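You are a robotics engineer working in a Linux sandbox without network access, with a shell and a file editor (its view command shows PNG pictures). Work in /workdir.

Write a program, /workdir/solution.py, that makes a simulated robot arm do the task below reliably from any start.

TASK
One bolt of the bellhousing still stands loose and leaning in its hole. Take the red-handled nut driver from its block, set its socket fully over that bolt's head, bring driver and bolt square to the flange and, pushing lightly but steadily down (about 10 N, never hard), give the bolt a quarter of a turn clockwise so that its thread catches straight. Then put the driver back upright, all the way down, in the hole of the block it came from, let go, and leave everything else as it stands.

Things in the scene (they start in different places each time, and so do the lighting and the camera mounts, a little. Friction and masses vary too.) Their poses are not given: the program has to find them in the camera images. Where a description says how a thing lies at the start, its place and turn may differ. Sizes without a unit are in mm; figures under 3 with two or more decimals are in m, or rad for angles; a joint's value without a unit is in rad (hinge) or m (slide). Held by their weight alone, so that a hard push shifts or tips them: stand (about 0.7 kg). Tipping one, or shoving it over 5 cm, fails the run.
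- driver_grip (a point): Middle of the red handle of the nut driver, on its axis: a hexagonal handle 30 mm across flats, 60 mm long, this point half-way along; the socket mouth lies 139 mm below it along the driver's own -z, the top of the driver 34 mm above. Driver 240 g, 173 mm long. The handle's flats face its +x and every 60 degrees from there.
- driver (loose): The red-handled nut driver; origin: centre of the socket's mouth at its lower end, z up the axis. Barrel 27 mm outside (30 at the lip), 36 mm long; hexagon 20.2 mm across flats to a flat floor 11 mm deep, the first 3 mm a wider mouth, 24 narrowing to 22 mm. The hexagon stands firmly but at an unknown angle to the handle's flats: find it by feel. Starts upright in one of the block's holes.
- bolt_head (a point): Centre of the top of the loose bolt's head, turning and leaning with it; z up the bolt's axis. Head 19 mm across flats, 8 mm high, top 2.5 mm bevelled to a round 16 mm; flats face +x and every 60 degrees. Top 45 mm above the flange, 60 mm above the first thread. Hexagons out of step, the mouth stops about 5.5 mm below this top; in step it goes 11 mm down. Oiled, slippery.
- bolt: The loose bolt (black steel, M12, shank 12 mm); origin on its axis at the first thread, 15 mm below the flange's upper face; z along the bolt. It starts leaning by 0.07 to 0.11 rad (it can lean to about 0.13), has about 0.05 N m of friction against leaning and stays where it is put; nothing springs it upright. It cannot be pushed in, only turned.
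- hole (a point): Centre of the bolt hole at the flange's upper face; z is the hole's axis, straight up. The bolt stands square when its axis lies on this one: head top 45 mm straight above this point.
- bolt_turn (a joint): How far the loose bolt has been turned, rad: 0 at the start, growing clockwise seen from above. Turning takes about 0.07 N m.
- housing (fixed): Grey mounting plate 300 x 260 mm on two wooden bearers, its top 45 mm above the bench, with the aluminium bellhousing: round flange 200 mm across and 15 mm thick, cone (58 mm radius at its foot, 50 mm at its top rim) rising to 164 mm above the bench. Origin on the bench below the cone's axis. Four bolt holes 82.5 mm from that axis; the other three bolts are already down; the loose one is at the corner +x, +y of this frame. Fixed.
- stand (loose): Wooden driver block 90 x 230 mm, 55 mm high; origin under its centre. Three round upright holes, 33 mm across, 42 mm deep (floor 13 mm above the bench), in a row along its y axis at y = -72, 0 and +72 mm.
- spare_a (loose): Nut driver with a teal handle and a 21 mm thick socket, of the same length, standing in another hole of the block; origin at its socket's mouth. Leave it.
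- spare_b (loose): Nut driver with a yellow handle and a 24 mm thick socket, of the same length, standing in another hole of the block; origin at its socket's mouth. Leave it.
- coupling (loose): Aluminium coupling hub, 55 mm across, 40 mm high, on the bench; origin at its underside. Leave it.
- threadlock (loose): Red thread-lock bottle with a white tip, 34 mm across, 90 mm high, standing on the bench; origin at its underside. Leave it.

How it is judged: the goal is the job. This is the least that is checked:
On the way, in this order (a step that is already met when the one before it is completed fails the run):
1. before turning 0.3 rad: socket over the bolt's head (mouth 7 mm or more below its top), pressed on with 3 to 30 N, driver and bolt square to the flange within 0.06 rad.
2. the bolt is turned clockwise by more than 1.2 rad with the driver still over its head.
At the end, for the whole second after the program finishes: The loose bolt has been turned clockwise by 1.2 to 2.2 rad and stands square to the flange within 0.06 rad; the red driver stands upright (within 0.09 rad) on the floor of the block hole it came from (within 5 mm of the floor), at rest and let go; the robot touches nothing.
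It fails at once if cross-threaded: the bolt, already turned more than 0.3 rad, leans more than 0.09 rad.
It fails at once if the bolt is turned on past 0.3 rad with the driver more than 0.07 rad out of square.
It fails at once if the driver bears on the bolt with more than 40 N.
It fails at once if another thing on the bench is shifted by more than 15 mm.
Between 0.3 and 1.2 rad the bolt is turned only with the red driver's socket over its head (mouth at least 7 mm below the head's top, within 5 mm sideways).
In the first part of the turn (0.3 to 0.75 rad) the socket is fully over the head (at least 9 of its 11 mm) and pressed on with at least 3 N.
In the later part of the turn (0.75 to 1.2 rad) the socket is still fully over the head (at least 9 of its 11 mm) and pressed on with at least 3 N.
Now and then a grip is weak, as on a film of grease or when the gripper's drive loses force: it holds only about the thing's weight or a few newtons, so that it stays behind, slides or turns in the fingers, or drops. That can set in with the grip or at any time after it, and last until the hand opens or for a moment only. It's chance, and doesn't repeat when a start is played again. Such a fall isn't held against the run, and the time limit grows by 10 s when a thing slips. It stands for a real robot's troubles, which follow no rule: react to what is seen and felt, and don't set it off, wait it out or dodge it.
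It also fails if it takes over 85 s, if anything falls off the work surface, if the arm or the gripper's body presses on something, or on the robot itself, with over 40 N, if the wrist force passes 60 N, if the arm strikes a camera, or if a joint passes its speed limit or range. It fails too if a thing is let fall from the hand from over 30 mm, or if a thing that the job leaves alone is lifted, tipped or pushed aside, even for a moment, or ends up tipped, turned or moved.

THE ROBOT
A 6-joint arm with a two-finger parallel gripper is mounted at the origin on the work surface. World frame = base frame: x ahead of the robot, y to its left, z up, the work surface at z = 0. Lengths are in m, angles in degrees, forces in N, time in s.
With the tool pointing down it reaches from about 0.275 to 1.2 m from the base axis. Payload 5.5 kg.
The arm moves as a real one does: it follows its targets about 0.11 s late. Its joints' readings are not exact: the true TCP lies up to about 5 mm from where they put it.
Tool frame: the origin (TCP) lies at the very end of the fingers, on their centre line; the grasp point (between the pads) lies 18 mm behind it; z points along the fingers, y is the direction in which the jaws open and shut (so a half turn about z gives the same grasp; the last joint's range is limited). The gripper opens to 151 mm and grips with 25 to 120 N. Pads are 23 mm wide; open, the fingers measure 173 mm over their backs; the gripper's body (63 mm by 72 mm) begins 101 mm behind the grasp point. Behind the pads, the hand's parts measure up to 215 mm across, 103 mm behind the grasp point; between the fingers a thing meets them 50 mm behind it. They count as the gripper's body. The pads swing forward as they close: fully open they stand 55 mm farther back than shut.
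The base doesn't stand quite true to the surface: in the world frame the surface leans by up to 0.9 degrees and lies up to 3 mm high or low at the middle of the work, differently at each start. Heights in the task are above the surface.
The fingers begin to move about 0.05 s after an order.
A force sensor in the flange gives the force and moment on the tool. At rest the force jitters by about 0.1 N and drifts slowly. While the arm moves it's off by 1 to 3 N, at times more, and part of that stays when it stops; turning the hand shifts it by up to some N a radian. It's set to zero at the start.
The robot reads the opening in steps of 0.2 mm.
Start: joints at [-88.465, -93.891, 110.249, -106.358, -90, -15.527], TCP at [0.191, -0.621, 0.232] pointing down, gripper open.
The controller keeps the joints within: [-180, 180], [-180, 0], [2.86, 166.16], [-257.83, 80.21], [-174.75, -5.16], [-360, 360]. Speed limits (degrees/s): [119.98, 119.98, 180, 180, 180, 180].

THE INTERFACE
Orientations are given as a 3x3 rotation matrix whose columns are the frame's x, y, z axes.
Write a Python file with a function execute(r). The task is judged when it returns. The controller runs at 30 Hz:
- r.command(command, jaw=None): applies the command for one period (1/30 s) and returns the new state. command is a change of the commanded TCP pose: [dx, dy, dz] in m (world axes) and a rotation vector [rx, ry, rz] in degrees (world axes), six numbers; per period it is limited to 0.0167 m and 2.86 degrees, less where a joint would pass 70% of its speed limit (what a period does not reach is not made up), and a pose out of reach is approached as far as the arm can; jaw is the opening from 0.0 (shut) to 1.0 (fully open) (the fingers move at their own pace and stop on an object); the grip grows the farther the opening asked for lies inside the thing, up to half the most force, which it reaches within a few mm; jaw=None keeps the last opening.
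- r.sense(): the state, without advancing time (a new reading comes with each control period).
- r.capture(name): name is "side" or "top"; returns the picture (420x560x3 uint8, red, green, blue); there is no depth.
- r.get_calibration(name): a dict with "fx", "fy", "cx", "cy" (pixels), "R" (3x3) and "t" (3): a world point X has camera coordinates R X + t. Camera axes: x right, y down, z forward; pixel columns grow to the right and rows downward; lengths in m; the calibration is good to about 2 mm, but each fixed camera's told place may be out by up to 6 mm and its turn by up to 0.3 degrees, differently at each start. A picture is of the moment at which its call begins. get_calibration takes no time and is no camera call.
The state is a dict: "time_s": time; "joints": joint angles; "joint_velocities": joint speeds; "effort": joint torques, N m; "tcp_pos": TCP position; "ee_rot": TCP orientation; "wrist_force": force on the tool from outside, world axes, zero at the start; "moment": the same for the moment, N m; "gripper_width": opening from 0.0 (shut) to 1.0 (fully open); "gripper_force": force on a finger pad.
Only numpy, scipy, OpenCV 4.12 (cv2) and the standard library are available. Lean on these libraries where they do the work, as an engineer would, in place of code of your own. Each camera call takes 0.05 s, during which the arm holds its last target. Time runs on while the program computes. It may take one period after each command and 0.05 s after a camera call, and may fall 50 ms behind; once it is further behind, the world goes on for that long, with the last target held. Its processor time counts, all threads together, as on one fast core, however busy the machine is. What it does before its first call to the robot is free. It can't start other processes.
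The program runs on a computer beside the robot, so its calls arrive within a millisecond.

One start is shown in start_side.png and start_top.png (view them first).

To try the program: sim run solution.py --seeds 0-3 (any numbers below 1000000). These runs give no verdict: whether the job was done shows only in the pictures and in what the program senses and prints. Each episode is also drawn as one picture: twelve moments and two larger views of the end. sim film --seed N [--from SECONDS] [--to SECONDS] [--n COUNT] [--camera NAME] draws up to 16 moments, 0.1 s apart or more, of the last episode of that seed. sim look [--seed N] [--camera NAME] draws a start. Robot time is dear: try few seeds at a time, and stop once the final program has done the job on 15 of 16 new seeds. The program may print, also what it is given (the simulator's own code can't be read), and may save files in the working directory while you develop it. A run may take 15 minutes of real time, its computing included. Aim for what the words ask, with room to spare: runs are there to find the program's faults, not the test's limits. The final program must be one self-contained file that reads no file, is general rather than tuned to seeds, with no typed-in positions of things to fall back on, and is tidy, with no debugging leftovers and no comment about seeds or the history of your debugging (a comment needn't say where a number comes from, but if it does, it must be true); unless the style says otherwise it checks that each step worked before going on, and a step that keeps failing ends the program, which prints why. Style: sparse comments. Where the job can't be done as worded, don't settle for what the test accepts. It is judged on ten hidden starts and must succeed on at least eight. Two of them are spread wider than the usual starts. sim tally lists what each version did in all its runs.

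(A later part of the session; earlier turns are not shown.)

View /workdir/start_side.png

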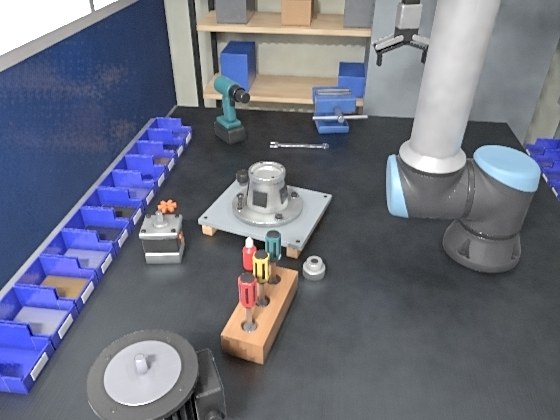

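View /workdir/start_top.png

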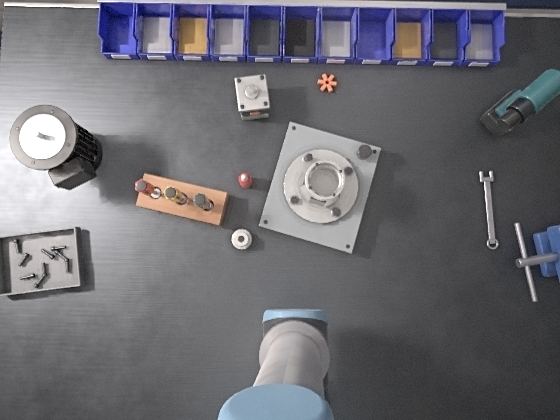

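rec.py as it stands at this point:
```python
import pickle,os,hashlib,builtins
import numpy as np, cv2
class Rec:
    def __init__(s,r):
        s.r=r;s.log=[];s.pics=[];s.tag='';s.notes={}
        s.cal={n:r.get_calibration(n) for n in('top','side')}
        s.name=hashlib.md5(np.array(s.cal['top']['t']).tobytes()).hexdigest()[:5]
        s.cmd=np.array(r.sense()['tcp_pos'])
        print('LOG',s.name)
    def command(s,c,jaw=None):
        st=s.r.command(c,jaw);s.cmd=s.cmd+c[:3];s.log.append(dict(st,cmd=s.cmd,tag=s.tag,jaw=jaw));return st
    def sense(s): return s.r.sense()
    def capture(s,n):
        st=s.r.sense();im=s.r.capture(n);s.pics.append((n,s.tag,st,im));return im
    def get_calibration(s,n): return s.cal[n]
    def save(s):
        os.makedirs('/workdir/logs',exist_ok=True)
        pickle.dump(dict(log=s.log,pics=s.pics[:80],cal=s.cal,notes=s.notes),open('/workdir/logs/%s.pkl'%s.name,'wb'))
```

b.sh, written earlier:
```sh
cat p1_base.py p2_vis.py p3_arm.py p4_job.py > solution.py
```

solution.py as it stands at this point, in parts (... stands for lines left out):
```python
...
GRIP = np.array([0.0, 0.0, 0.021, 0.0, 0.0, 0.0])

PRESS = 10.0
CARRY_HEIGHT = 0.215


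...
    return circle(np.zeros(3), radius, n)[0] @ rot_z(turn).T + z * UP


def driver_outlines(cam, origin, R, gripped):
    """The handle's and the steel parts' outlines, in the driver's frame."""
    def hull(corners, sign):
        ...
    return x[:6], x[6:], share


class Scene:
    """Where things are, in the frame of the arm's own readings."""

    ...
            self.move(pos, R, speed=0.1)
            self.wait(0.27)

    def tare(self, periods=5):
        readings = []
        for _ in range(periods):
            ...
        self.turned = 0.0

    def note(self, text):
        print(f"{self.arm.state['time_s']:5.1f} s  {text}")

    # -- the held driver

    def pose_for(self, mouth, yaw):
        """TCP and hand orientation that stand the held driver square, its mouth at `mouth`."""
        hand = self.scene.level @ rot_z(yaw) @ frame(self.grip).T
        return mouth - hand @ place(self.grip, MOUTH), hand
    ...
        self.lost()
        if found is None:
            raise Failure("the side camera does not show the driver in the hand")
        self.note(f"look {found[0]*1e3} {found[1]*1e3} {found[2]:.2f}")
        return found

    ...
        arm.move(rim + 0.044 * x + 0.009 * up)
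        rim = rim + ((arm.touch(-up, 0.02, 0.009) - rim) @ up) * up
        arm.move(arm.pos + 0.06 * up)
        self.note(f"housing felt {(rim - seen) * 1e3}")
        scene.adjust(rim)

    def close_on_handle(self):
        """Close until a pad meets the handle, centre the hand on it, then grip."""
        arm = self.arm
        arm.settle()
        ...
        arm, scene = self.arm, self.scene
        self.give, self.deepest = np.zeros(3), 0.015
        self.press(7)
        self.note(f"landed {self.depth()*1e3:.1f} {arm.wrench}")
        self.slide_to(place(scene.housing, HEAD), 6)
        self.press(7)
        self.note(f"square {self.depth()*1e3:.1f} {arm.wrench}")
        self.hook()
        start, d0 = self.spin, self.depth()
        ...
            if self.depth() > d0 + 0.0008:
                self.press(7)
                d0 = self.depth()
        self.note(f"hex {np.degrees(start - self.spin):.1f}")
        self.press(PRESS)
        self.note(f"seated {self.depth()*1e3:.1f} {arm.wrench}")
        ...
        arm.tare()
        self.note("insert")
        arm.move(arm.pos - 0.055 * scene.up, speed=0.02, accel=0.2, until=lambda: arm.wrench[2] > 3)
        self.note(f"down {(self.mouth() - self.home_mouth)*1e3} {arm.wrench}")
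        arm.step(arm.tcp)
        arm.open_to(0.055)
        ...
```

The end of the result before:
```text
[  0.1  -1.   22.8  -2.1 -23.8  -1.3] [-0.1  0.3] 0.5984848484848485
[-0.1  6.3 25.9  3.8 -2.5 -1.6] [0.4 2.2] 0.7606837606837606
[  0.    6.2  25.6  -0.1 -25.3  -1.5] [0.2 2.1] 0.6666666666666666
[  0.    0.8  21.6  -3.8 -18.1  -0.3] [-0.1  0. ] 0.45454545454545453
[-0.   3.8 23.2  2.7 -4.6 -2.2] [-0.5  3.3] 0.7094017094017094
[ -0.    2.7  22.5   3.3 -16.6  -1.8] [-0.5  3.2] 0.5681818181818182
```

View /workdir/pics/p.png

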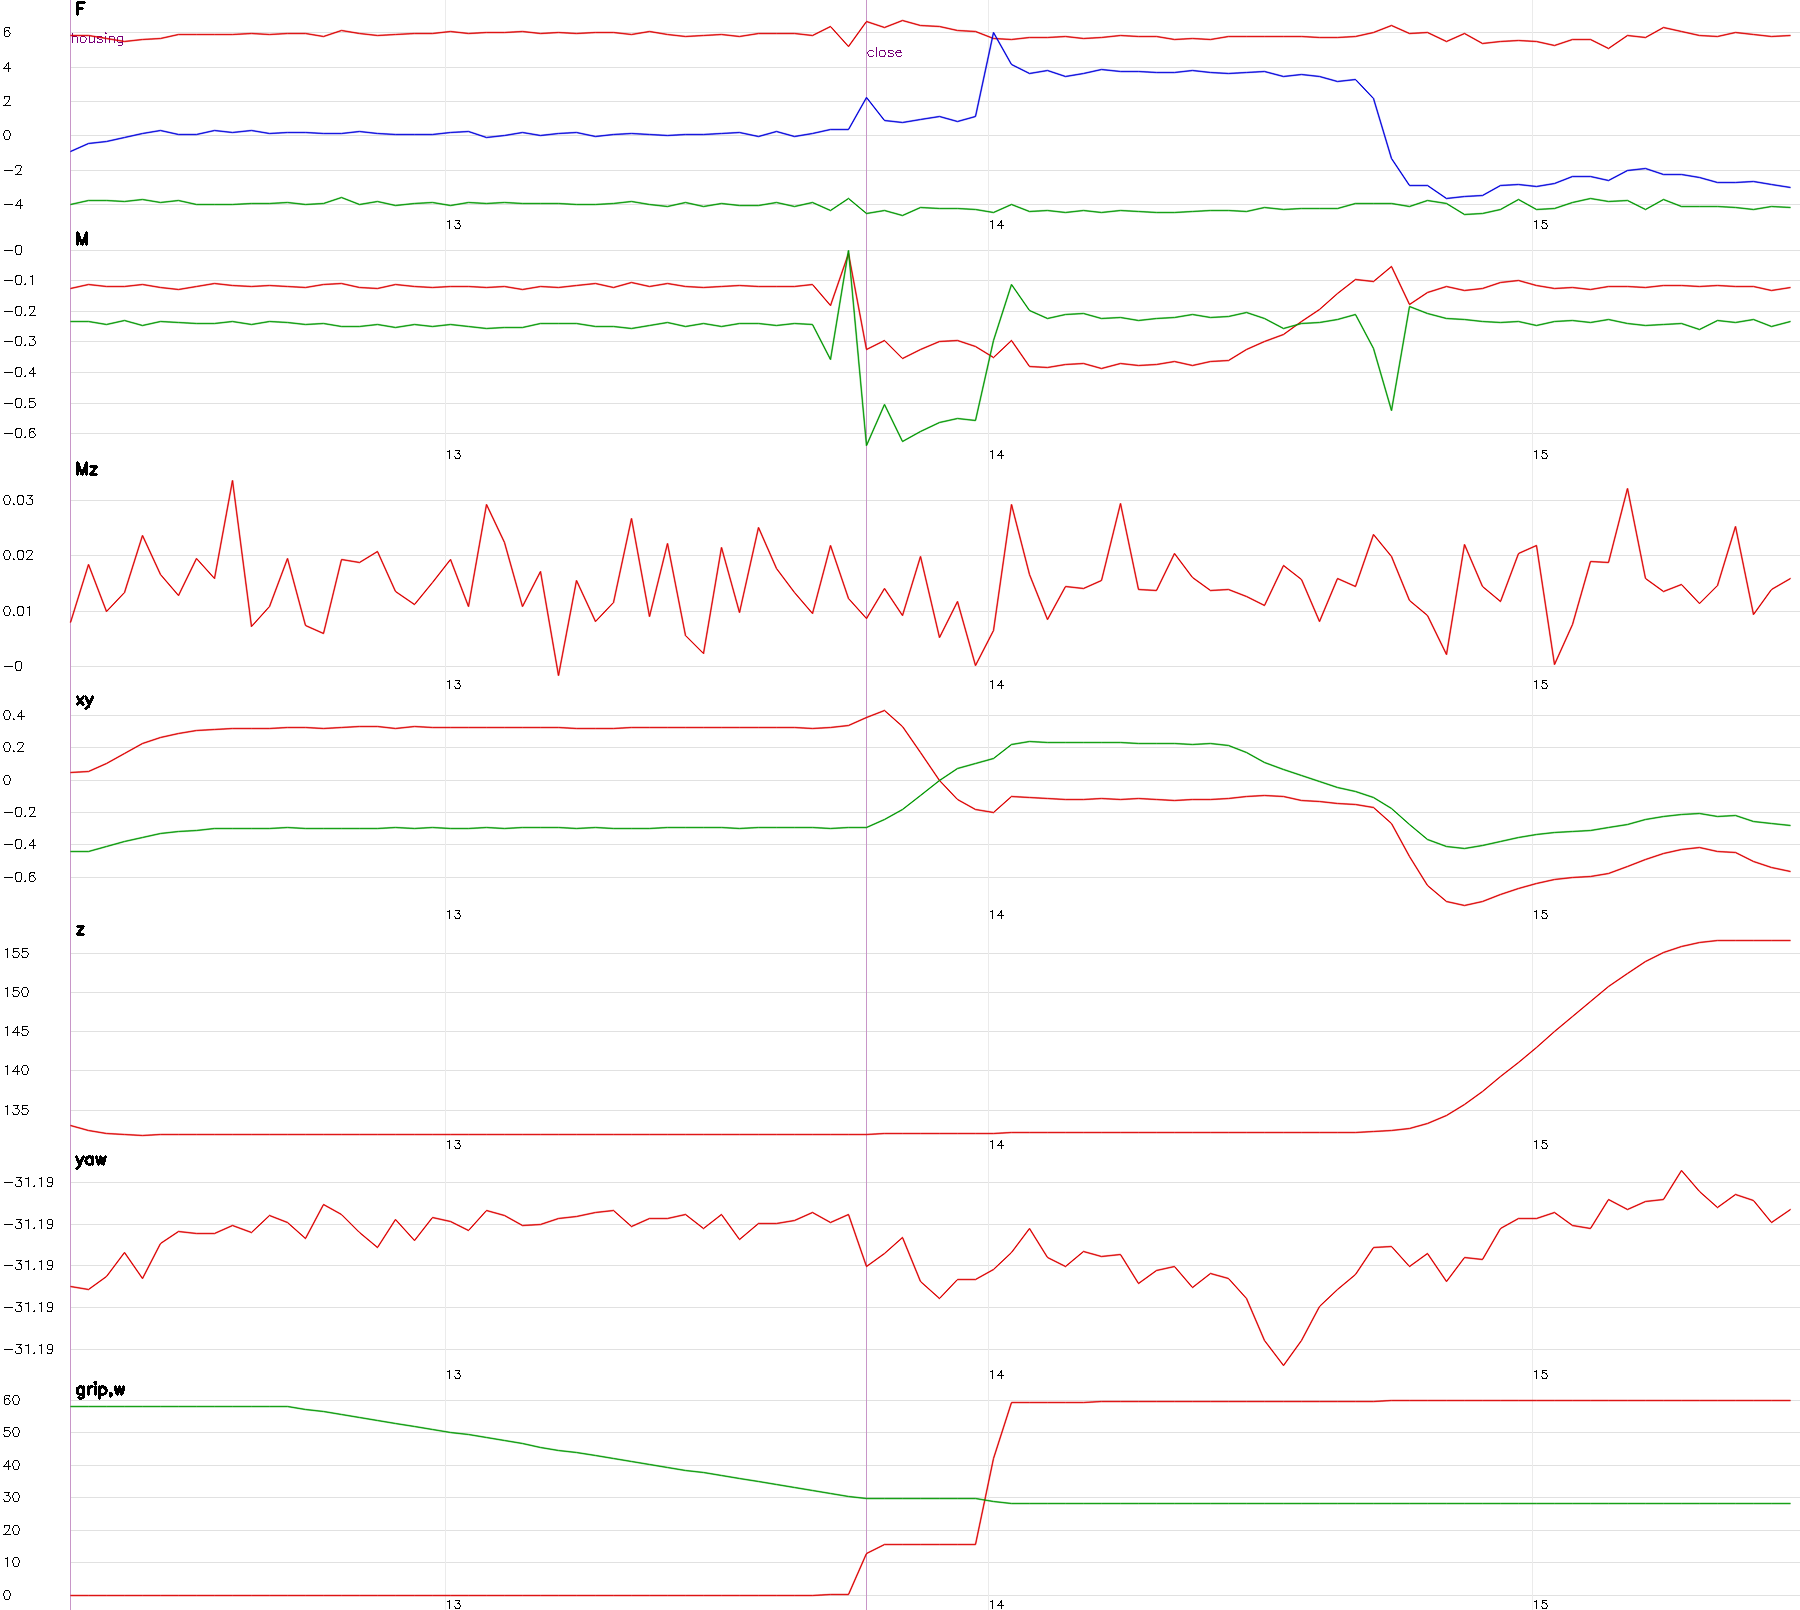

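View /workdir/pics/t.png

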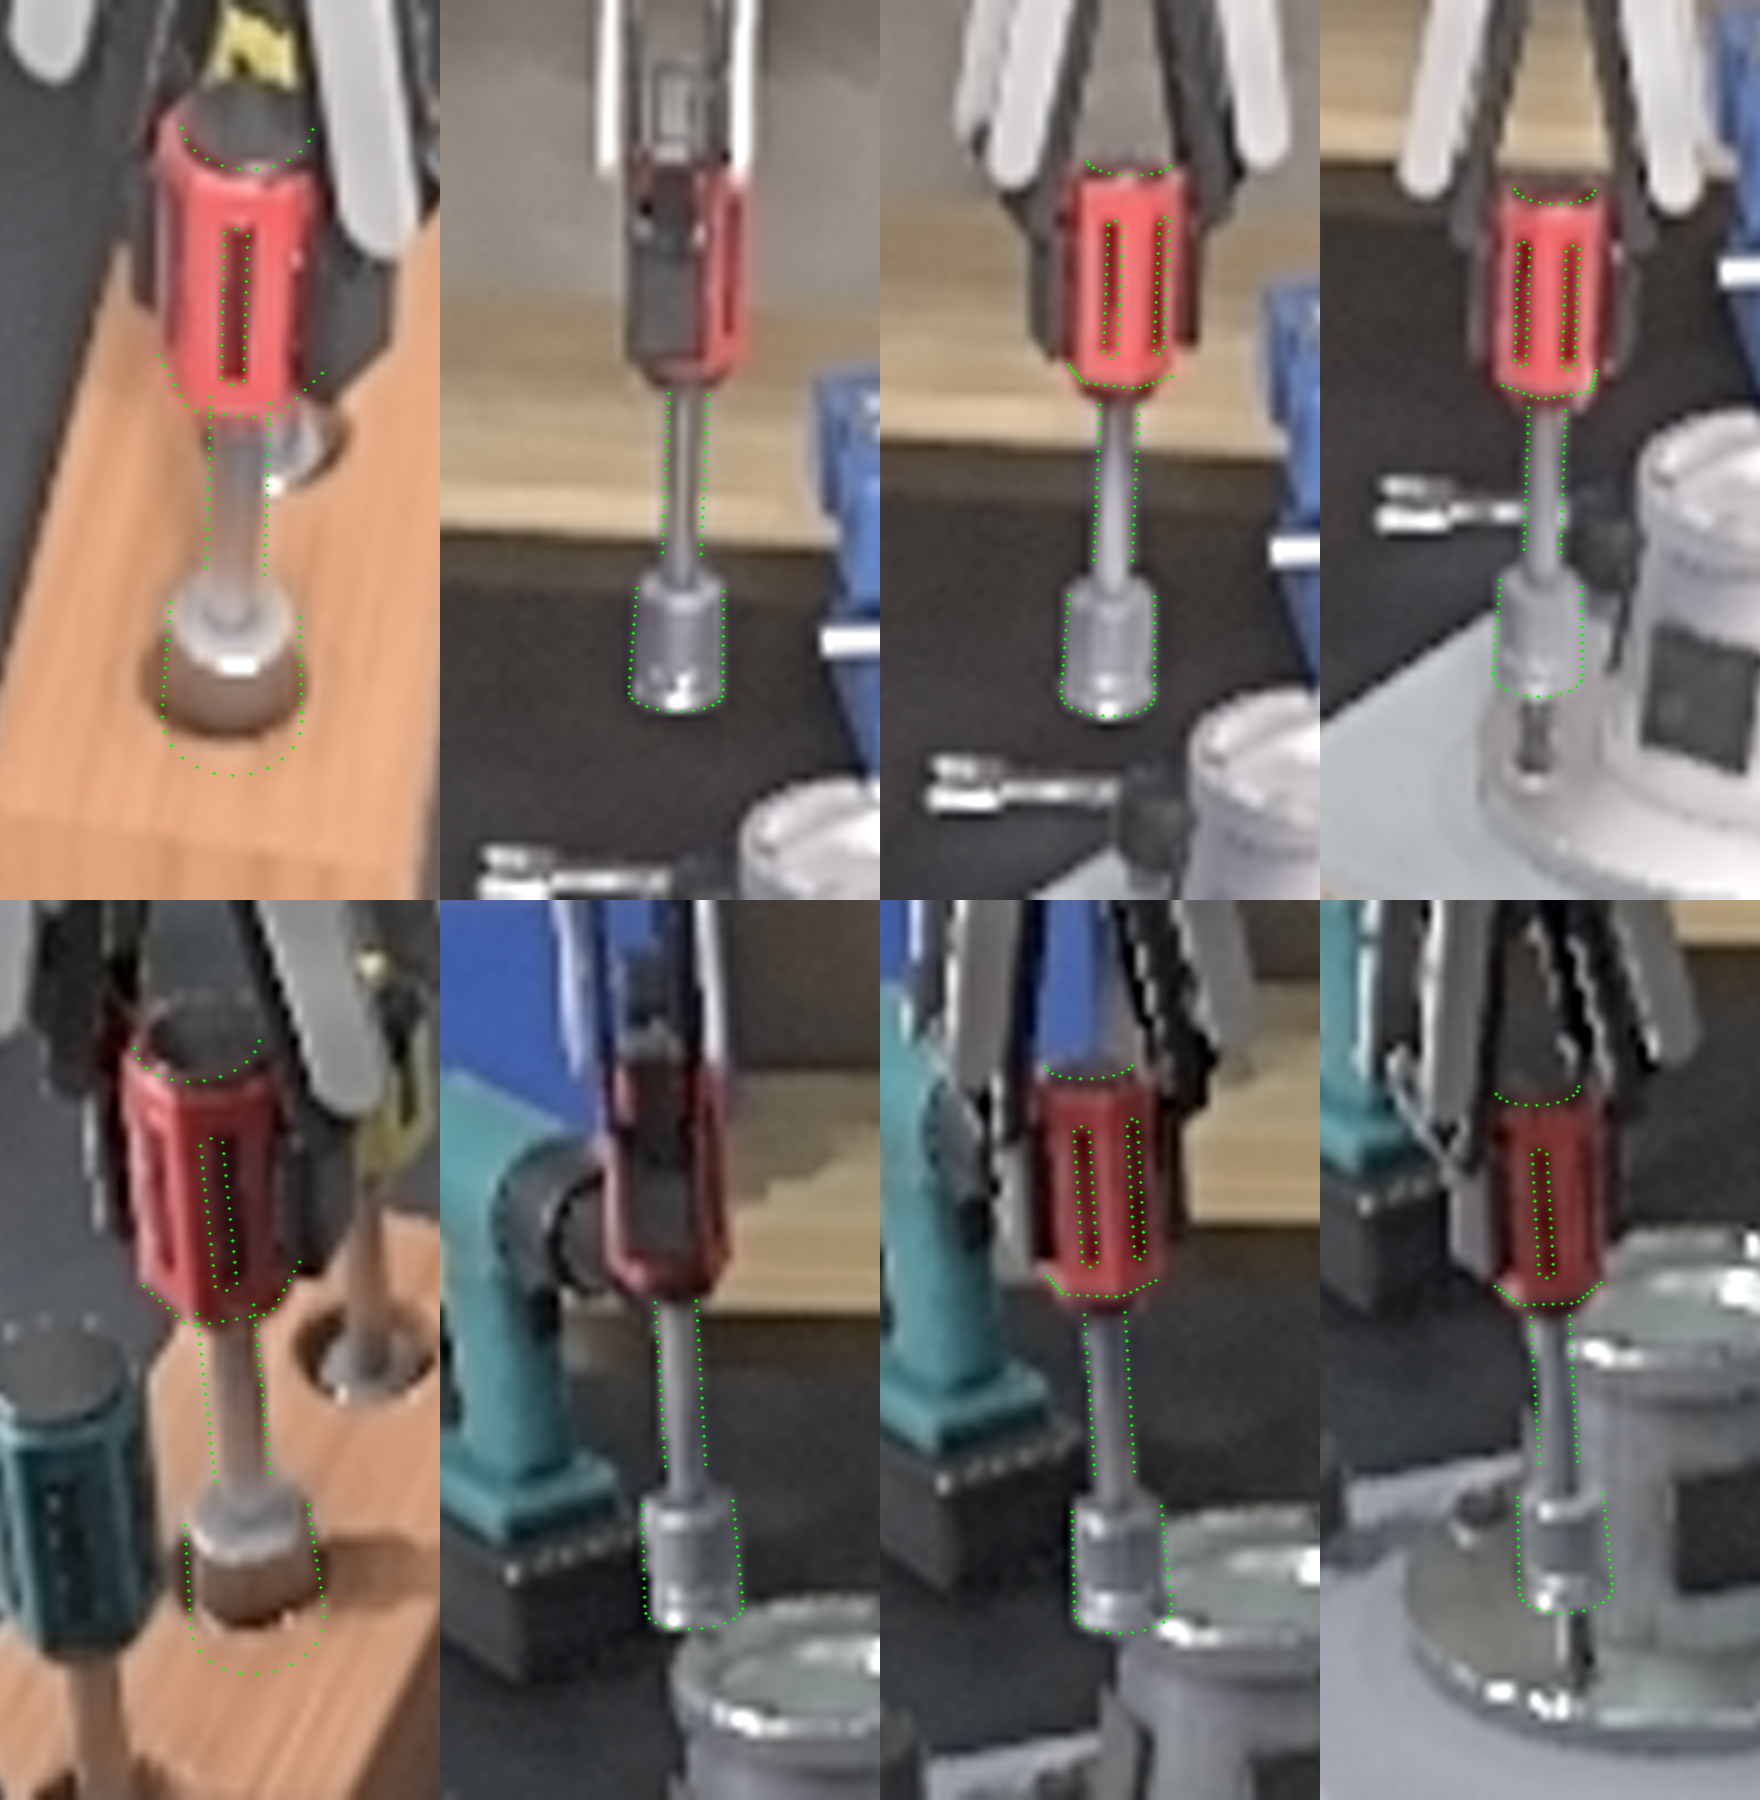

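```bash
cd /workdir; python3 - <<'E'
s=open('p2_vis.py').read()
a=s.index('def driver_outlines');b=s.index('class Scene:')
s=s[:a]+'''def driver_outlines(cam, origin, R, fingers=None):
    """Outlines of the handle and of the steel parts, in the driver's frame, without what the fingers hide."""
    def hull(corners, sign):
        return silhouette(cam.project(origin + corners @ R.T), corners, 0.003, sign)

    eye = unit((cam.pos - origin) @ R * [1, 1, 0])
    cap = circle(CAP, 0.0125, 24, -1)
    body = hull(np.vstack([ring(0.017, z, 6, np.pi / 6) for z in (-0.030, 0.030)] + [ring(0.011, -0.036, 12)]), 1)
    parts = [select(cap, cap[0] @ eye > 0), select(body, body[0][:, 2] < 0.0299)]
    for normal in ring(1, 0, 6):
        if normal @ eye > 0.6:
            side = 0.0022 * np.cross(UP, normal)
            stripe = 0.0152 * normal + np.array([side - 0.021 * UP, side + 0.021 * UP, 0.021 * UP - side, -side - 0.021 * UP])
            parts += [segment(stripe[i - 1], stripe[i], 0.003, -1) for i in range(4)]
    handle = join(parts)
    if fingers is not None:
        pad = cv2.convexHull(cam.project(fingers).astype(np.float32))
        handle = select(handle, np.array([cv2.pointPolygonTest(pad, tuple(p), True) < -1
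                                          for p in cam.project(origin + handle[0] @ R.T)]))
    shaft = hull(np.vstack([ring(0.0058, -0.094), ring(0.0058, -0.042)]), 0)
    barrel = hull(np.vstack([ring(0.0145, MOUTH[2]), ring(0.0135, MOUTH[2] + 0.036)]), 0)
    steel = join([select(shaft, abs(shaft[1][:, 2]) > 0.9), select(barrel, barrel[0][:, 2] < MOUTH[2] + 0.0359)])
    return handle, steel


def change_since(img, before):
    gain = np.median((img[::4, ::4] + 5) / (before[::4, ::4] + 5), axis=(0, 1))
    return img - before * gain.astype(np.float32)


def find_slide(cam, img, origin, axis):
    """How far along its axis the red handle lies from `origin`, or None."""
    s = np.arange(-0.11, 0.08, 0.001)
    across = np.arange(-0.018, 0.0181, 0.003)[:, None] * unit(np.cross(axis, cam.pos - origin))
    red = np.sort(sample(redness(img), cam.project(origin + s[:, None, None] * axis + across)), 1)[:, -3:].mean(1)
    red = np.clip(red, 0, 0.2)
    score = np.convolve(red, np.r_[-np.ones(14), np.ones(69), -np.ones(14)], "valid") / 69
    slant = axis @ unit(cam.pos - origin)
    return s[48 + score.argmax()] + 0.001 + 0.014 * slant if score.max() > 0.03 else None


def fit_grip(cam, empty, shots, grip, sigma, skew, skew_sigma):
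    """The driver's pose in the hand from (picture, TCP, hand orientation) shots, or None if it is not there.

    `skew` is what is left of the camera's error, a sideways shift and a roll; shots at two yaws reveal it."""
    def model(outline, k, tcp, hand):
        def in_world(x):
            pts, tangents, sign = posed(outline, np.r_[x[:2], x[8 + k], x[3:6]])
            R = rot(x[7] * unit(cam.R[2] * [1, 1, 0])) @ hand
            return tcp + x[6] * cam.R[0] + pts @ R.T, tangents @ R.T, sign
        return in_world

    views, heights = [], []
    for k, (img, tcp, hand) in enumerate(shots):
        R = hand @ frame(grip)
        slide = find_slide(cam, img, tcp + hand @ grip[:3], R[:, 2])
        if slide is None:
            return None
        heights.append(grip[2] + slide)
        near = np.sign((cam.pos - tcp) @ hand[:, 0])
        finger = np.array([[near * x, y, z] for x in (0.015, 0.027) for y in (-0.012, 0.012) for z in (0, 0.08)])
        handle, steel = driver_outlines(cam, tcp + hand @ grip[:3] + slide * R[:, 2], R, tcp + finger @ hand.T)
        views.append((cam, change_since(img, empty), model(steel, k, tcp, hand), 25))
        views.append((cam, warmth(img), model(handle, k, tcp, hand), 20))

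    prior = np.r_[grip, skew, heights]
    sigmas = np.r_[sigma, skew_sigma, [0.003] * len(shots)]
    fits = []
    for sideways in (0, -1, 1):
        start = prior.copy()
        start[1] += sideways * sigma[1]
        fits.append(fit_outlines(views, prior, sigmas, start, (3, 2, 1.5)))
        if sigma[1] < 0.003:
            break
    x, share = max(fits, key=lambda fit: fit[1])
    return np.r_[x[:2], x[-1], x[3:6]], x[6:8], share


'''+s[b:]
open('p2_vis.py','w').write(s)
s=open('p3_arm.py').read()
s=s.replace('''    def tare(self, periods=5):''','''    def tare(self, periods=4):''')
open('p3_arm.py','w').write(s)
s=open('p1_base.py').read()
s=s.replace('CARRY_HEIGHT = 0.215','CARRY_HEIGHT = 0.23\nTRIES = 4')
open('p1_base.py','w').write(s)
E
cat > p4_job.py <<'E'
# ---------------------------------------------------------------- job

class Job:
    def __init__(self, robot):
        self.arm = Arm(robot)
        cams = {name: Camera.told(robot.get_calibration(name)) for name in ("top", "side")}
        self.scene = Scene(cams, {name: self.arm.picture(name, 3) for name in cams})
        self.grip = GRIP.copy()
        self.skew = np.zeros(2)
        self.turned = 0.0

    def note(self, text):
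        print(f"{self.arm.state['time_s']:5.1f} s  {text}")

    # -- the held driver

    def pose_for(self, mouth, yaw):
        """TCP and hand orientation that stand the held driver square, its mouth at `mouth`."""
        hand = self.scene.level @ rot_z(yaw) @ frame(self.grip).T
        return mouth - hand @ place(self.grip, MOUTH), hand

    def mouth(self):
        return self.arm.tcp + self.arm.hand @ place(self.grip, MOUTH)

    def check_held(self):
        if self.arm.width < 0.02:
            raise Dropped()

    def grip_is_firm(self):
        return self.arm.state["gripper_force"] > 30 and abs(self.arm.width - HANDLE_READING) < 0.0012

    def carry(self, mouth, yaw, speed=0.42, accel=1.0):
        self.arm.move(*self.pose_for(mouth, yaw), speed=speed, accel=accel, until=self.check_held)

    def lower(self, mouth, yaw, speed, force=3.0):
        """True if the driver meets something on the way."""
        def met():
            self.check_held()
            return self.arm.wrench[2] > force

        if not self.arm.move(*self.pose_for(mouth, yaw), speed=speed, accel=0.25, until=met):
            return False
        self.arm.step(self.arm.tcp, self.arm.hand)
        return True

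    def shot(self):
        self.check_held()
        return self.arm.picture("side", 2), self.arm.tcp, self.arm.hand

    def look_at_grip(self, shots, sigma, skew_sigma):
        found = fit_grip(self.scene.cams["side"], self.scene.images["side"], shots, self.grip, sigma, self.skew, skew_sigma)
        self.arm.step()
        self.check_held()
        if found is None:
            raise Dropped()
        self.note(f"look {found[0]*1e3} {found[1]*1e3} {found[2]:.2f}")
        return found[:2]

    def handle_height(self):
        """Where the handle now sits along the fingers."""
        return self.look_at_grip([self.shot()], [0.0003, 0.001, 0.001, 0.01, 0.004, 0.004], [0.002, 0.01])[0][2]

    def close_on_handle(self):
        """Close until a pad meets the handle, centre the hand on it, then grip."""
        arm = self.arm
        arm.settle()
        arm.tare()
        jaws, width, pushes = arm.hand[:, 0], arm.width, [0.0, 0.0]
        while width > 0.032 and not (min(pushes[-2:]) > 0.08 or max(pushes[-2:]) < -0.08):
            width -= 0.0009
            arm.open_to(width)
            arm.step()
            pushes.append(arm.side_force(-0.018) @ jaws)
        self.note(f"close {width*1e3:.1f} {np.array(pushes[-4:])*100}")
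        if width > 0.032:
            arm.move(arm.pos + np.sign(pushes[-1]) * (arm.width - 0.031) / 2 * jaws, accel=0.3)
            arm.wait(0.1)
        self.squeeze()
        for _ in range(8):
            arm.step(arm.pos + 0.0001 * np.clip(arm.side_force(0.1), -3, 3))

    def squeeze(self):
        for width in np.arange(self.arm.width, 0.022, -0.002):
            self.arm.open_to(width)
            self.arm.step()
        self.arm.open_to(0)
        self.arm.wait(0.2)

    # -- finding the housing by touch

    def feel_housing(self):
        arm, scene = self.arm, self.scene
        axes, rim = frame(scene.housing), place(scene.housing, RIM)
        seen = rim
        x, y, up = axes.T
        arm.open_to(0)
        arm.move(np.r_[arm.pos[:2], max(arm.pos[2], 0.25)])
        for out, half in ((-y, TIP_HALF_SIZE[1]), (x, TIP_HALF_SIZE[0])):
            radius = RIM_RADIUS + half
            start = rim + (radius + 0.02) * out
            arm.move(start + 0.015 * up, axes)
            arm.move(start - 0.012 * up, accel=0.6)
            rim = rim + ((arm.touch(-out, 0.04, 0.025) - rim) @ out - radius) * out
            arm.move(arm.pos + 0.005 * out)
            arm.move(arm.pos + 0.022 * up)
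        arm.move(rim + 0.044 * x + 0.009 * up)
        rim = rim + ((arm.touch(-up, 0.02, 0.009) - rim) @ up) * up
        arm.move(arm.pos + 0.09 * up)
        self.note(f"housing felt {(rim - seen) * 1e3}")
        scene.adjust(rim)

    # -- taking the driver

    def pick(self):
        arm, scene = self.arm, self.scene
        self.grip = GRIP.copy()
        self.home_yaw = scene.block[3] + wrap(scene.flats - scene.block[3], np.pi / 3)
        tcp, hand = self.pose_for(scene.cap - DRIVER_LENGTH * scene.up, self.home_yaw)
        arm.open_to(0.058)
        arm.move(tcp + 0.085 * scene.up, hand)
        arm.move(tcp, speed=0.15, accel=0.6)
        for _ in range(TRIES):
            self.close_on_handle()
            if arm.width < 0.02:
                raise Failure("the fingers closed beside the handle")
            self.home = arm.tcp, arm.hand
            self.home_height = self.handle_height()
            if self.grip_is_firm():
                arm.move(arm.pos + 0.025 * scene.up, speed=0.06, accel=0.4)
                arm.settle()
                if self.grip_is_firm() and self.handle_height() > self.home_height - 0.004:
                    arm.move(arm.pos + (CARRY_HEIGHT - 0.038) * scene.up, accel=0.8, until=self.check_held)
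                    return
                arm.move(self.home[0], speed=0.03, accel=0.3, until=lambda: arm.wrench[2] > 8)
            self.note("the grip is weak; gripping again")
            arm.open_to(0.046)
            arm.wait(0.3)
            arm.move(self.home[0])
        raise Failure("the driver will not come out of the block")

    def bring_to_bolt(self):
        """Hover over the head, jaws along the bolt's lean, and measure how the driver sits in the hand."""
        arm, scene = self.arm, self.scene
        head = place(scene.housing, HEAD + scene.lean)
        self.spin = wrap(scene.housing[3] + heading(scene.lean) - np.pi / 2, np.pi) + np.pi / 2
        first = self.spin - np.pi / 2
        self.carry(head + (CARRY_HEIGHT - HEAD[2]) * scene.up, first)
        self.carry(head + 0.06 * scene.up, first, accel=0.8)
        arm.settle()
        arm.tare(2)
        shots = [self.shot()]
        self.grip[2] = self.look_at_grip(shots, [0.0003, 0.004, 0.001, 0.01, 0.01, 0.003], [0.0015, 0.004])[0][2]
        self.lower(head + 0.016 * scene.up, self.spin, 0.04, force=5)
        arm.settle()
        shots.append(self.shot())
        self.grip, self.skew = self.look_at_grip(shots, [0.0003, 0.005, 0.001, 0.005, 0.02, 0.003], [0.0015, 0.004])
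        self.home_mouth = self.home[0] + self.home[1] @ place(self.grip, MOUTH)
        self.hook2()

    # -- on the bolt

    def depth(self):
        return (place(self.scene.housing, HEAD) - self.mouth()) @ self.scene.up

    def start_bearing(self):
        self.spot = self.arm.pos + self.arm.R @ place(self.grip, MOUTH)
        self.give, self.sunk = np.zeros(3), 0.0

    def bear(self, force, shift=None, turn=0.0):
        """One period of pressing the driver down while it shifts sideways or turns clockwise."""
        arm, up = self.arm, self.scene.up
        load, before = arm.wrench[2], self.depth()
        self.spot = self.spot + np.clip((1.8e-5 if load > 1.5 else 4e-5) * (load - force), -0.0003, 0.0006) * up
        self.spin -= turn
        if shift is None:
            # The arm gives under load; keep its measured place on the commanded line.
            lag = arm.pos - arm.tcp
            self.give += 0.15 * (np.clip(lag - (lag @ up) * up, -0.0012, 0.0012) - self.give)
        else:
            self.spot = self.spot + shift
        tcp, hand = self.pose_for(self.spot, self.spin)
        arm.step(tcp + self.give, hand)
        self.check_held()
        # Sinking under load can only be the handle sliding up between the pads.
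        self.sunk = max(0.0, 0.99 * self.sunk + (self.depth() - before) * (min(load, arm.wrench[2]) > 2.2))
        if self.sunk > 0.0025 or self.depth() > SOCKET_DEPTH + 0.004 or not self.grip_is_firm():
            raise Slipped()

    def press(self, force):
        steady = 0
        for _ in range(150):
            self.bear(force)
            steady = steady + 1 if abs(self.arm.wrench[2] - force) < 1.5 else 0
            if steady >= 5:
                return
        raise Slipped()

    def slide_to(self, target, force, speed=0.01):
        way = target - self.spot
        way -= (way @ self.scene.up) * self.scene.up
        n = int(np.linalg.norm(way) / speed / DT) + 1
        for _ in range(n):
            self.bear(force, way / n)

    def land(self):
        """Set the mouth over the head and draw the bolt upright."""
        arm, scene = self.arm, self.scene
        head, upright = place(scene.housing, HEAD + scene.lean), place(scene.housing, HEAD)
        for offset in [np.zeros(3), *ring(0.0035, 0, 6)]:
            self.carry(head + offset + 0.004 * scene.up, self.spin, speed=0.04, accel=0.25)
            arm.settle()
            arm.tare()
            self.lower(head + offset - 0.003 * scene.up, self.spin, 0.015, force=2)
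            self.start_bearing()
            self.press(6)
            self.note(f"landed {self.depth()*1e3:.1f} {arm.wrench}")
            if self.depth() > 0.0035:
                # Going a little past the middle takes up the play and the pads' give.
                self.slide_to(upright - 0.0015 * unit(head - upright), 5)
                self.slide_to(upright, 5)
                self.press(6)
                self.note(f"square {self.depth()*1e3:.1f} {arm.wrench}")
                return
            arm.move(arm.pos + 0.008 * scene.up, speed=0.04, accel=0.25)
        raise Failure("the socket does not find the bolt's head")

    def seat(self):
        """Turn on the head until the hexagons fall in step and the socket goes fully down."""
        start = self.spin
        self.press(6)
        level = self.depth()
        while level < SOCKET_DEPTH - 0.0025:
            if start - self.spin > 1.4:
                raise Failure("the socket does not drop over the head")
            self.bear(6, turn=0.013 if self.arm.wrench[2] > 3 else 0.0)
            if self.depth() > level + 0.001:
                self.press(6)
                level = self.depth()
        self.note(f"hex {np.degrees(start - self.spin):.1f}")
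        for _ in range(3):
            self.bear(PRESS, turn=-0.01)
        self.press(PRESS)
        if abs(self.handle_height() - self.grip[2]) > 0.0025:
            raise Slipped()
        self.note(f"seated {self.depth()*1e3:.1f} {self.arm.wrench}")

    def turn(self):
        """Turn clockwise, counting from where the torque shows that the socket's play is taken up."""
        torques = []
        for _ in range(5):
            self.bear(PRESS)
            torques.append(self.arm.wrench[5])
        idle, play, rate = np.mean(torques), 0.0, 0.016
        while play < SOCKET_PLAY + 0.06 and np.mean(torques[-2:]) < idle + 0.04:
            self.bear(PRESS, turn=0.5 * rate)
            torques.append(self.arm.wrench[5])
            play += 0.5 * rate
        self.turned += 0.03 if play < SOCKET_PLAY + 0.06 else play / 2
        self.note(f"play {np.degrees(play):.1f}")
        while self.turned < np.pi / 2:
            turn = rate if self.arm.wrench[2] > 0.65 * PRESS else 0.0
            self.turned += turn
            self.bear(PRESS, turn=turn)
        self.press(PRESS)
        self.note(f"turned {self.depth()*1e3:.1f} {self.arm.wrench}")

    def grip_again_on_bolt(self):
        """Let the driver stand on the bolt for a moment and take a fresh grip, square over the hole."""
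        arm, scene = self.arm, self.scene
        self.note("the driver slips; gripping again")
        upright = place(scene.housing, HEAD)
        arm.step(arm.tcp)
        arm.move(*self.pose_for(upright - self.depth() * scene.up, self.spin), speed=0.015, accel=0.2)
        arm.wait(0.1)
        arm.open_to(0.04)
        arm.wait(0.15)
        self.grip = GRIP.copy()
        arm.move(*self.pose_for(upright - 0.008 * scene.up, self.spin), speed=0.1, accel=0.5)
        arm.wait(0.15)
        arm.tare(3)
        arm.zero[2] -= DRIVER_WEIGHT
        self.squeeze()
        self.grip[2] = self.handle_height()
        self.start_bearing()

    def leave_bolt(self):
        arm, up = self.arm, self.scene.up
        for _ in range(6):
            self.bear(3, turn=-0.012)
        start = arm.pos
        arm.move(start + 0.018 * up, speed=0.05, accel=0.3)
        arm.settle()
        height = self.handle_height()
        if height < self.grip[2] - 0.003 or not self.grip_is_firm():
            self.grip[2] = height
            self.lower(self.spot, self.spin, 0.02, force=1.5)
            raise Slipped()

    def start_bolt(self):
        landed = False
        for _ in range(TRIES + 1):
            try:
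                if not landed:
                    landed = True
                    self.land()
                    self.hook()
                if self.turned < np.pi / 2 - 0.1:
                    self.seat()
                    self.turn()
                return self.leave_bolt()
            except Slipped:
                self.grip_again_on_bolt()
        raise Failure("the driver keeps slipping in the fingers")

    def hook(self):
        pass

    def hook2(self):
        pass

    # -- putting the driver back

    def insert(self, yaw):
        """From above the block down to the hole's floor, feeling round for the hole if need be."""
        arm, up = self.arm, self.scene.up
        arm.settle()
        arm.tare()
        entry = self.home_mouth + (BLOCK_HOLE_DEPTH - 0.007) * up
        if self.lower(entry, yaw, 0.02):
            self.note("spiral")
            height, angle = (self.mouth() - entry) @ up, 0.0
            top = height
            while (self.mouth() - entry) @ up > top - 0.004:
                radius = 0.0003 * angle
                if radius > 0.011:
                    raise Failure("the block's hole is not to be found")
                height += np.clip(3e-5 * (arm.wrench[2] - 2.0), -0.0003, 0.0003) - 0.0002 * (arm.wrench[2] < 0.8)
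                if arm.wrench[2] > 0.8:
                    angle += 0.0005 / max(radius, 0.0015)
                arm.step(*self.pose_for(entry + radius * rot_z(angle)[:, 0] + height * up, yaw))
                self.check_held()
        while arm.wrench[2] < 3.5 + 0.6 * np.linalg.norm(arm.side_force(0.1)):
            left = (self.mouth() - self.home_mouth) @ up
            if left < -0.012:
                break
            arm.step(arm.pos - (0.0012 if left > 0.01 else 0.0003) * up + 0.0001 * np.clip(arm.side_force(0.1), -3, 3))
            self.check_held()
        self.note(f"down {(self.mouth() - self.home_mouth)*1e3} {arm.wrench}")
        arm.step(arm.tcp)
        arm.wait(0.1)
        arm.open_to(0.052)
        arm.wait(0.35)
        arm.move(arm.pos + 0.08 * arm.R[:, 2], accel=0.8)

    def put_back(self):
        arm, scene = self.arm, self.scene
        self.note("back")
        arm.move(arm.pos + (CARRY_HEIGHT - HEAD[2] - 0.007) * scene.up, accel=0.8, until=self.check_held)
        self.carry(self.home_mouth + (CARRY_HEIGHT - BLOCK_FLOOR) * scene.up, self.home_yaw)
        self.carry(self.home_mouth + (BLOCK_HOLE_DEPTH + 0.05) * scene.up, self.home_yaw, accel=0.8)
        arm.settle()
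        self.grip[2] = min(self.grip[2], self.handle_height() + 0.004)
        self.carry(self.home_mouth + (BLOCK_HOLE_DEPTH + 0.008) * scene.up, self.home_yaw, speed=0.1, accel=0.5)
        self.insert(self.home_yaw)

    def run(self):
        self.feel_housing()
        self.pick()
        self.bring_to_bolt()
        self.start_bolt()
        self.put_back()


def execute(r):
    try:
        Job(r).run()
    except Failure as why:
        print("Stopped:", why)
E
cat > run.py <<'E'
import sys; sys.path.insert(0,'/workdir')
exec(open('/workdir/solution.py').read()); from rec import Rec
np.set_printoptions(suppress=True,linewidth=200,precision=1)
_note=Job.note
def note(self,t): self.arm.robot.tag=t.split()[0];_note(self,t)
Job.note=note
_adj=Scene.adjust
NOTES={}
def adj(self,rim=None):
    if rim is not None: NOTES['rim']=rim
    _adj(self,rim)
Scene.adjust=adj
def hook2(self): NOTES['cap']=self.home_mouth+DRIVER_LENGTH*self.scene.up;print('   cap err',(NOTES['cap']-self.scene.cap)*1e3)
Job.hook2=hook2
def execute(r):
    r=Rec(r);r.notes=NOTES
    j=Job(r)
    try: j.run()
    except (Failure,Dropped) as e: print('STOP',repr(e))
    finally:
        try:
            a=j.arm;r.tag='end';a.move(np.r_[a.pos[:2],.35]);a.move(np.array([.25,.55,.4]),rot_z(.5));a.settle()
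            top=a.picture('top',3);a.picture('side',2)
            S=j.scene;cam=S.cams['top'];img=paleness(top)
            ringo=circle(HEAD-.004*UP,.0103,36,-1)
            foot=unit((cam.on_plane(cam.project(place(S.housing,HOLE)),S.housing[2]+HEAD[2])-place(S.housing,HEAD))@frame(S.housing))
            ringo=select(ringo,np.cross(ringo[1],UP)@foot<.75)
            m=lambda l:posed((ringo[0]+[*l,0],*ringo[1:]),S.housing)
            l0=fit_outlines([(cam,paleness(S.images['top']),m,.3)],S.lean[:2],[.004,.004])[0]
            l,q=fit_outlines([(cam,img,m,.3)],[0,0],[.004,.004])
            print('   LEAN start',l0*1e3,'end',l*1e3,'rad %.3f'%(np.linalg.norm(l)/.056),round(q,2))
        finally: r.save()
E
sh b.sh; sim run run.py --seeds 2-5
```

```text
seed 2: ran (25.71 s, 0.26 s of it while the program computed)
  peaks (forces smoothed over 0.04 s; joint_speed as a share of its limit): {'wrist_N': 15.3, 'joint_speed': 0.41}
  printed:
    LOG 56438
     10.1 s  housing felt [-6.8 -9.5 -2.1]
     13.7 s  close 35.5 [10.6  2.4 12.  39.9]
     14.8 s  look [ 0.1  0.1 -5.5 -1.  -0.4 -2.1] [-2.1 13.1] 0.19
     14.8 s  the grip is weak; gripping again
     16.0 s  close 33.4 [ 4.9 -3.2 14.2 38. ]
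     17.0 s  look [ 0.  -0.1 -2.8 -0.4 -0.1 -0.7] [-1.8  4.1] 0.19
     17.0 s  the grip is weak; gripping again
     18.3 s  close 31.6 [-3.9 -1.2 -1.2 68.5]
     19.1 s  look [ 0.   0.  -3.7  0.1  0.1 -0.7] [-2.  4.] 0.18
     19.1 s  the grip is weak; gripping again
     20.4 s  close 31.6 [ -0.2  -0.3 -19.5 -23. ]
     21.2 s  look [ 0.   0.1 -5.4 -1.1  0.6  1.7] [ -1.2 -11. ] 0.23
     21.2 s  the grip is weak; gripping again
    STOP Failure('the driver will not come out of the block')
       LEAN start [ 1.1 -4.8] end [ 1.1 -4.7] rad 0.087 0.85
seed 3: ran (41.81 s, 0.36 s of it while the program computed)
  peaks (forces smoothed over 0.04 s; joint_speed as a share of its limit): {'wrist_N': 16.53, 'joint_speed': 0.48}
  printed:
    LOG b5426
     10.3 s  housing felt [-0.4 -6.5 -3.5]
     14.4 s  close 36.4 [-1.2 -1.5 77.3 11.4]
     15.6 s  look [-0.  -0.7 21.   2.5 -2.4 -0. ] [ 2.5 -3.3] 0.38
     16.5 s  look [-0.1  0.8 25.7  3.8 -1.8 -1.5] [2.4 7. ] 0.43
     20.5 s  look [ 0.  -0.6 26.1  0.3 10.2 -2.3] [-0.7  4.3] 0.79
     22.5 s  look [ 0.   2.6 28.9  0.4  7.2 -2.6] [0.6 6. ] 0.78
       cap err [4.6 2.6 8.3]
     24.5 s  landed 2.6 [-0.1 -1.2  5.2 -0.6 -0.2  0. ]
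     26.8 s  landed -0.1 [-1.2 -0.1  5.2 -0.   0.7  0. ]
     28.7 s  landed -2.5 [-0.5 -0.5  5.1 -0.3  0.3 -0. ]
     30.6 s  landed -2.7 [-0.4 -0.9  5.2 -0.4  0.1 -0. ]
     32.6 s  landed -0.5 [ 0.6 -0.9  5.2 -0.3 -0.5  0. ]
     34.7 s  landed 1.4 [ 0.4  0.8  5.2  0.3 -0.2  0. ]
     36.6 s  landed -0.4 [-1.   0.2  5.1  0.   0.4 -0. ]
    STOP Failure("the socket does not find the bolt's head")
       LEAN start [-1.8 -4.6] end [-3.2 -5. ] rad 0.105 1.0
seed 4: ran (54.18 s, 0.23 s of it while the program computed)
  peaks (forces smoothed over 0.04 s; joint_speed as a share of its limit): {'wrist_N': 16.7, 'joint_speed': 0.43}
  printed:
    LOG 8b6f7
      9.5 s  housing felt [ 3.4 -4.8  4.8]
     12.6 s  close 31.9 [-1.1 -0.6  0.9  0.5]
     13.4 s  look [-0.   0.3 21.2 -1.4 -2.2  2.8] [  0.8 -17.9] 0.49
     14.4 s  look [-0.  -0.3 21.7 -3.8 -1.8  0.7] [ 0.3 -5. ] 0.58
     17.6 s  look [ 0.   2.3 23.  -0.8 -6.8  0.2] [-0.4 -1.2] 0.86
     19.5 s  look [ -0.    3.4  22.9  -0.4 -12.1  -0.4] [0.4 1.5] 0.81
       cap err [0.2 1.7 2.3]
     21.1 s  landed 2.9 [-0.7  0.1  5.7 -0.   0.1 -0. ]
     22.8 s  landed 3.3 [-1.7 -1.3  6.1 -0.7  1.   0. ]
     24.8 s  landed 0.6 [-0.  -1.1  5.2 -0.6  0.1  0. ]
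     26.7 s  landed -0.2 [-0.1  0.1  5.  -0.1 -0.1 -0. ]
     28.7 s  landed -0.5 [ 0.1 -0.6  5.5  0.  -0.1 -0. ]
     30.9 s  landed 1.8 [ 1.2  0.2  5.2  0.  -0.4 -0. ]
     32.9 s  landed 5.1 [-0.7  0.2  5.3  0.1  0.3  0. ]
     34.0 s  square 5.0 [ 0.9  0.1  4.6 -0.1 -0.3  0. ]
     35.6 s  hex 12.7
     36.1 s  look [ -0.    3.2  23.8  -2.  -13.1  -0.7] [0.7 4.5] 0.74
     36.1 s  seated 10.5 [-1.5 -0.2  9.5 -0.6  0.7 -0. ]
     37.5 s  play 17.0
     40.9 s  turned 10.5 [ 2.   8.7 10.   1.   0.2  0.1]
     42.1 s  look [ -0.    3.2  22.6  -0.4 -11.9  -0.9] [1.2 3.4] 0.66
     42.1 s  back
     45.5 s  look [ -0.    3.1  23.6  -3.7 -13.    0.4] [ 0.9 -3.5] 0.70
     48.9 s  down [-0.1  0.   0.1] [-0.5  0.1  5.   0.   0.4 -0. ]
       LEAN start [-3.4 -4.2] end [-0.5 -0.1] rad 0.009 0.86
seed 5: ran (42.18 s, 0.27 s of it while the program computed)
  peaks (forces smoothed over 0.04 s; joint_speed as a share of its limit): {'wrist_N': 14.82, 'joint_speed': 0.43}
  printed:
    LOG ce6e4
     10.1 s  housing felt [ 1.3 -5.6  0.9]
     13.4 s  close 31.9 [1.3 2.5 1.8 3.6]
     14.2 s  look [-0.   0.6 32.7 -2.  -0.8  0.5] [ 0.2 -5.6] 0.47
     15.2 s  look [ 0.   0.  35.8 -0.3 -1.6 -0.9] [-0.4 -1.1] 0.57
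     18.3 s  look [ 0.   1.  23.5 -2.4 -7.   3.1] [-0.9 -5.7] 0.72
     20.2 s  look [ 0.   5.7 25.6 -0.5  1.2  3.2] [ 0.2 -7.2] 0.69
       cap err [2.  5.5 5. ]
     22.1 s  landed 3.9 [-0.2  1.   5.1  0.5  0.2 -0. ]
     23.2 s  square 4.5 [ 1.2  1.2  5.2  0.7 -0.6 -0. ]
     24.5 s  hex 7.4
     25.0 s  look [ 0.   5.8 27.4  0.3  0.4  3.3] [ 0.7 -1.8] 0.56
     25.0 s  seated 9.6 [ 0.4  0.7  9.3  0.2 -0.1 -0. ]
     26.0 s  play 11.5
     29.4 s  turned 9.7 [ 5.1  3.6 10.1  0.4 -0.6 -0.1]
     30.5 s  look [ 0.   5.5 26.8 -0.8  0.9  3.5] [ 0.5 -9.3] 0.79
     30.5 s  back
     33.6 s  look [-0.   4.7 27.5 -0.6  0.   2.1] [ 2.8 -3.4] 0.80
     37.0 s  down [-0.1  0.   0. ] [-1.1 -0.   6.   0.1  0.4  0. ]
       LEAN start [ 1.3 -4.7] end [-1.5 -0.9] rad 0.032 0.78
seed 2 drawn, picture: /workdir/pics/film_22_2.png
seed 3 drawn, picture: /workdir/pics/film_22_3.png
seed 4 drawn, picture: /workdir/pics/film_22_4.png
seed 5 drawn, picture: /workdir/pics/film_22_5.png
4 run
```

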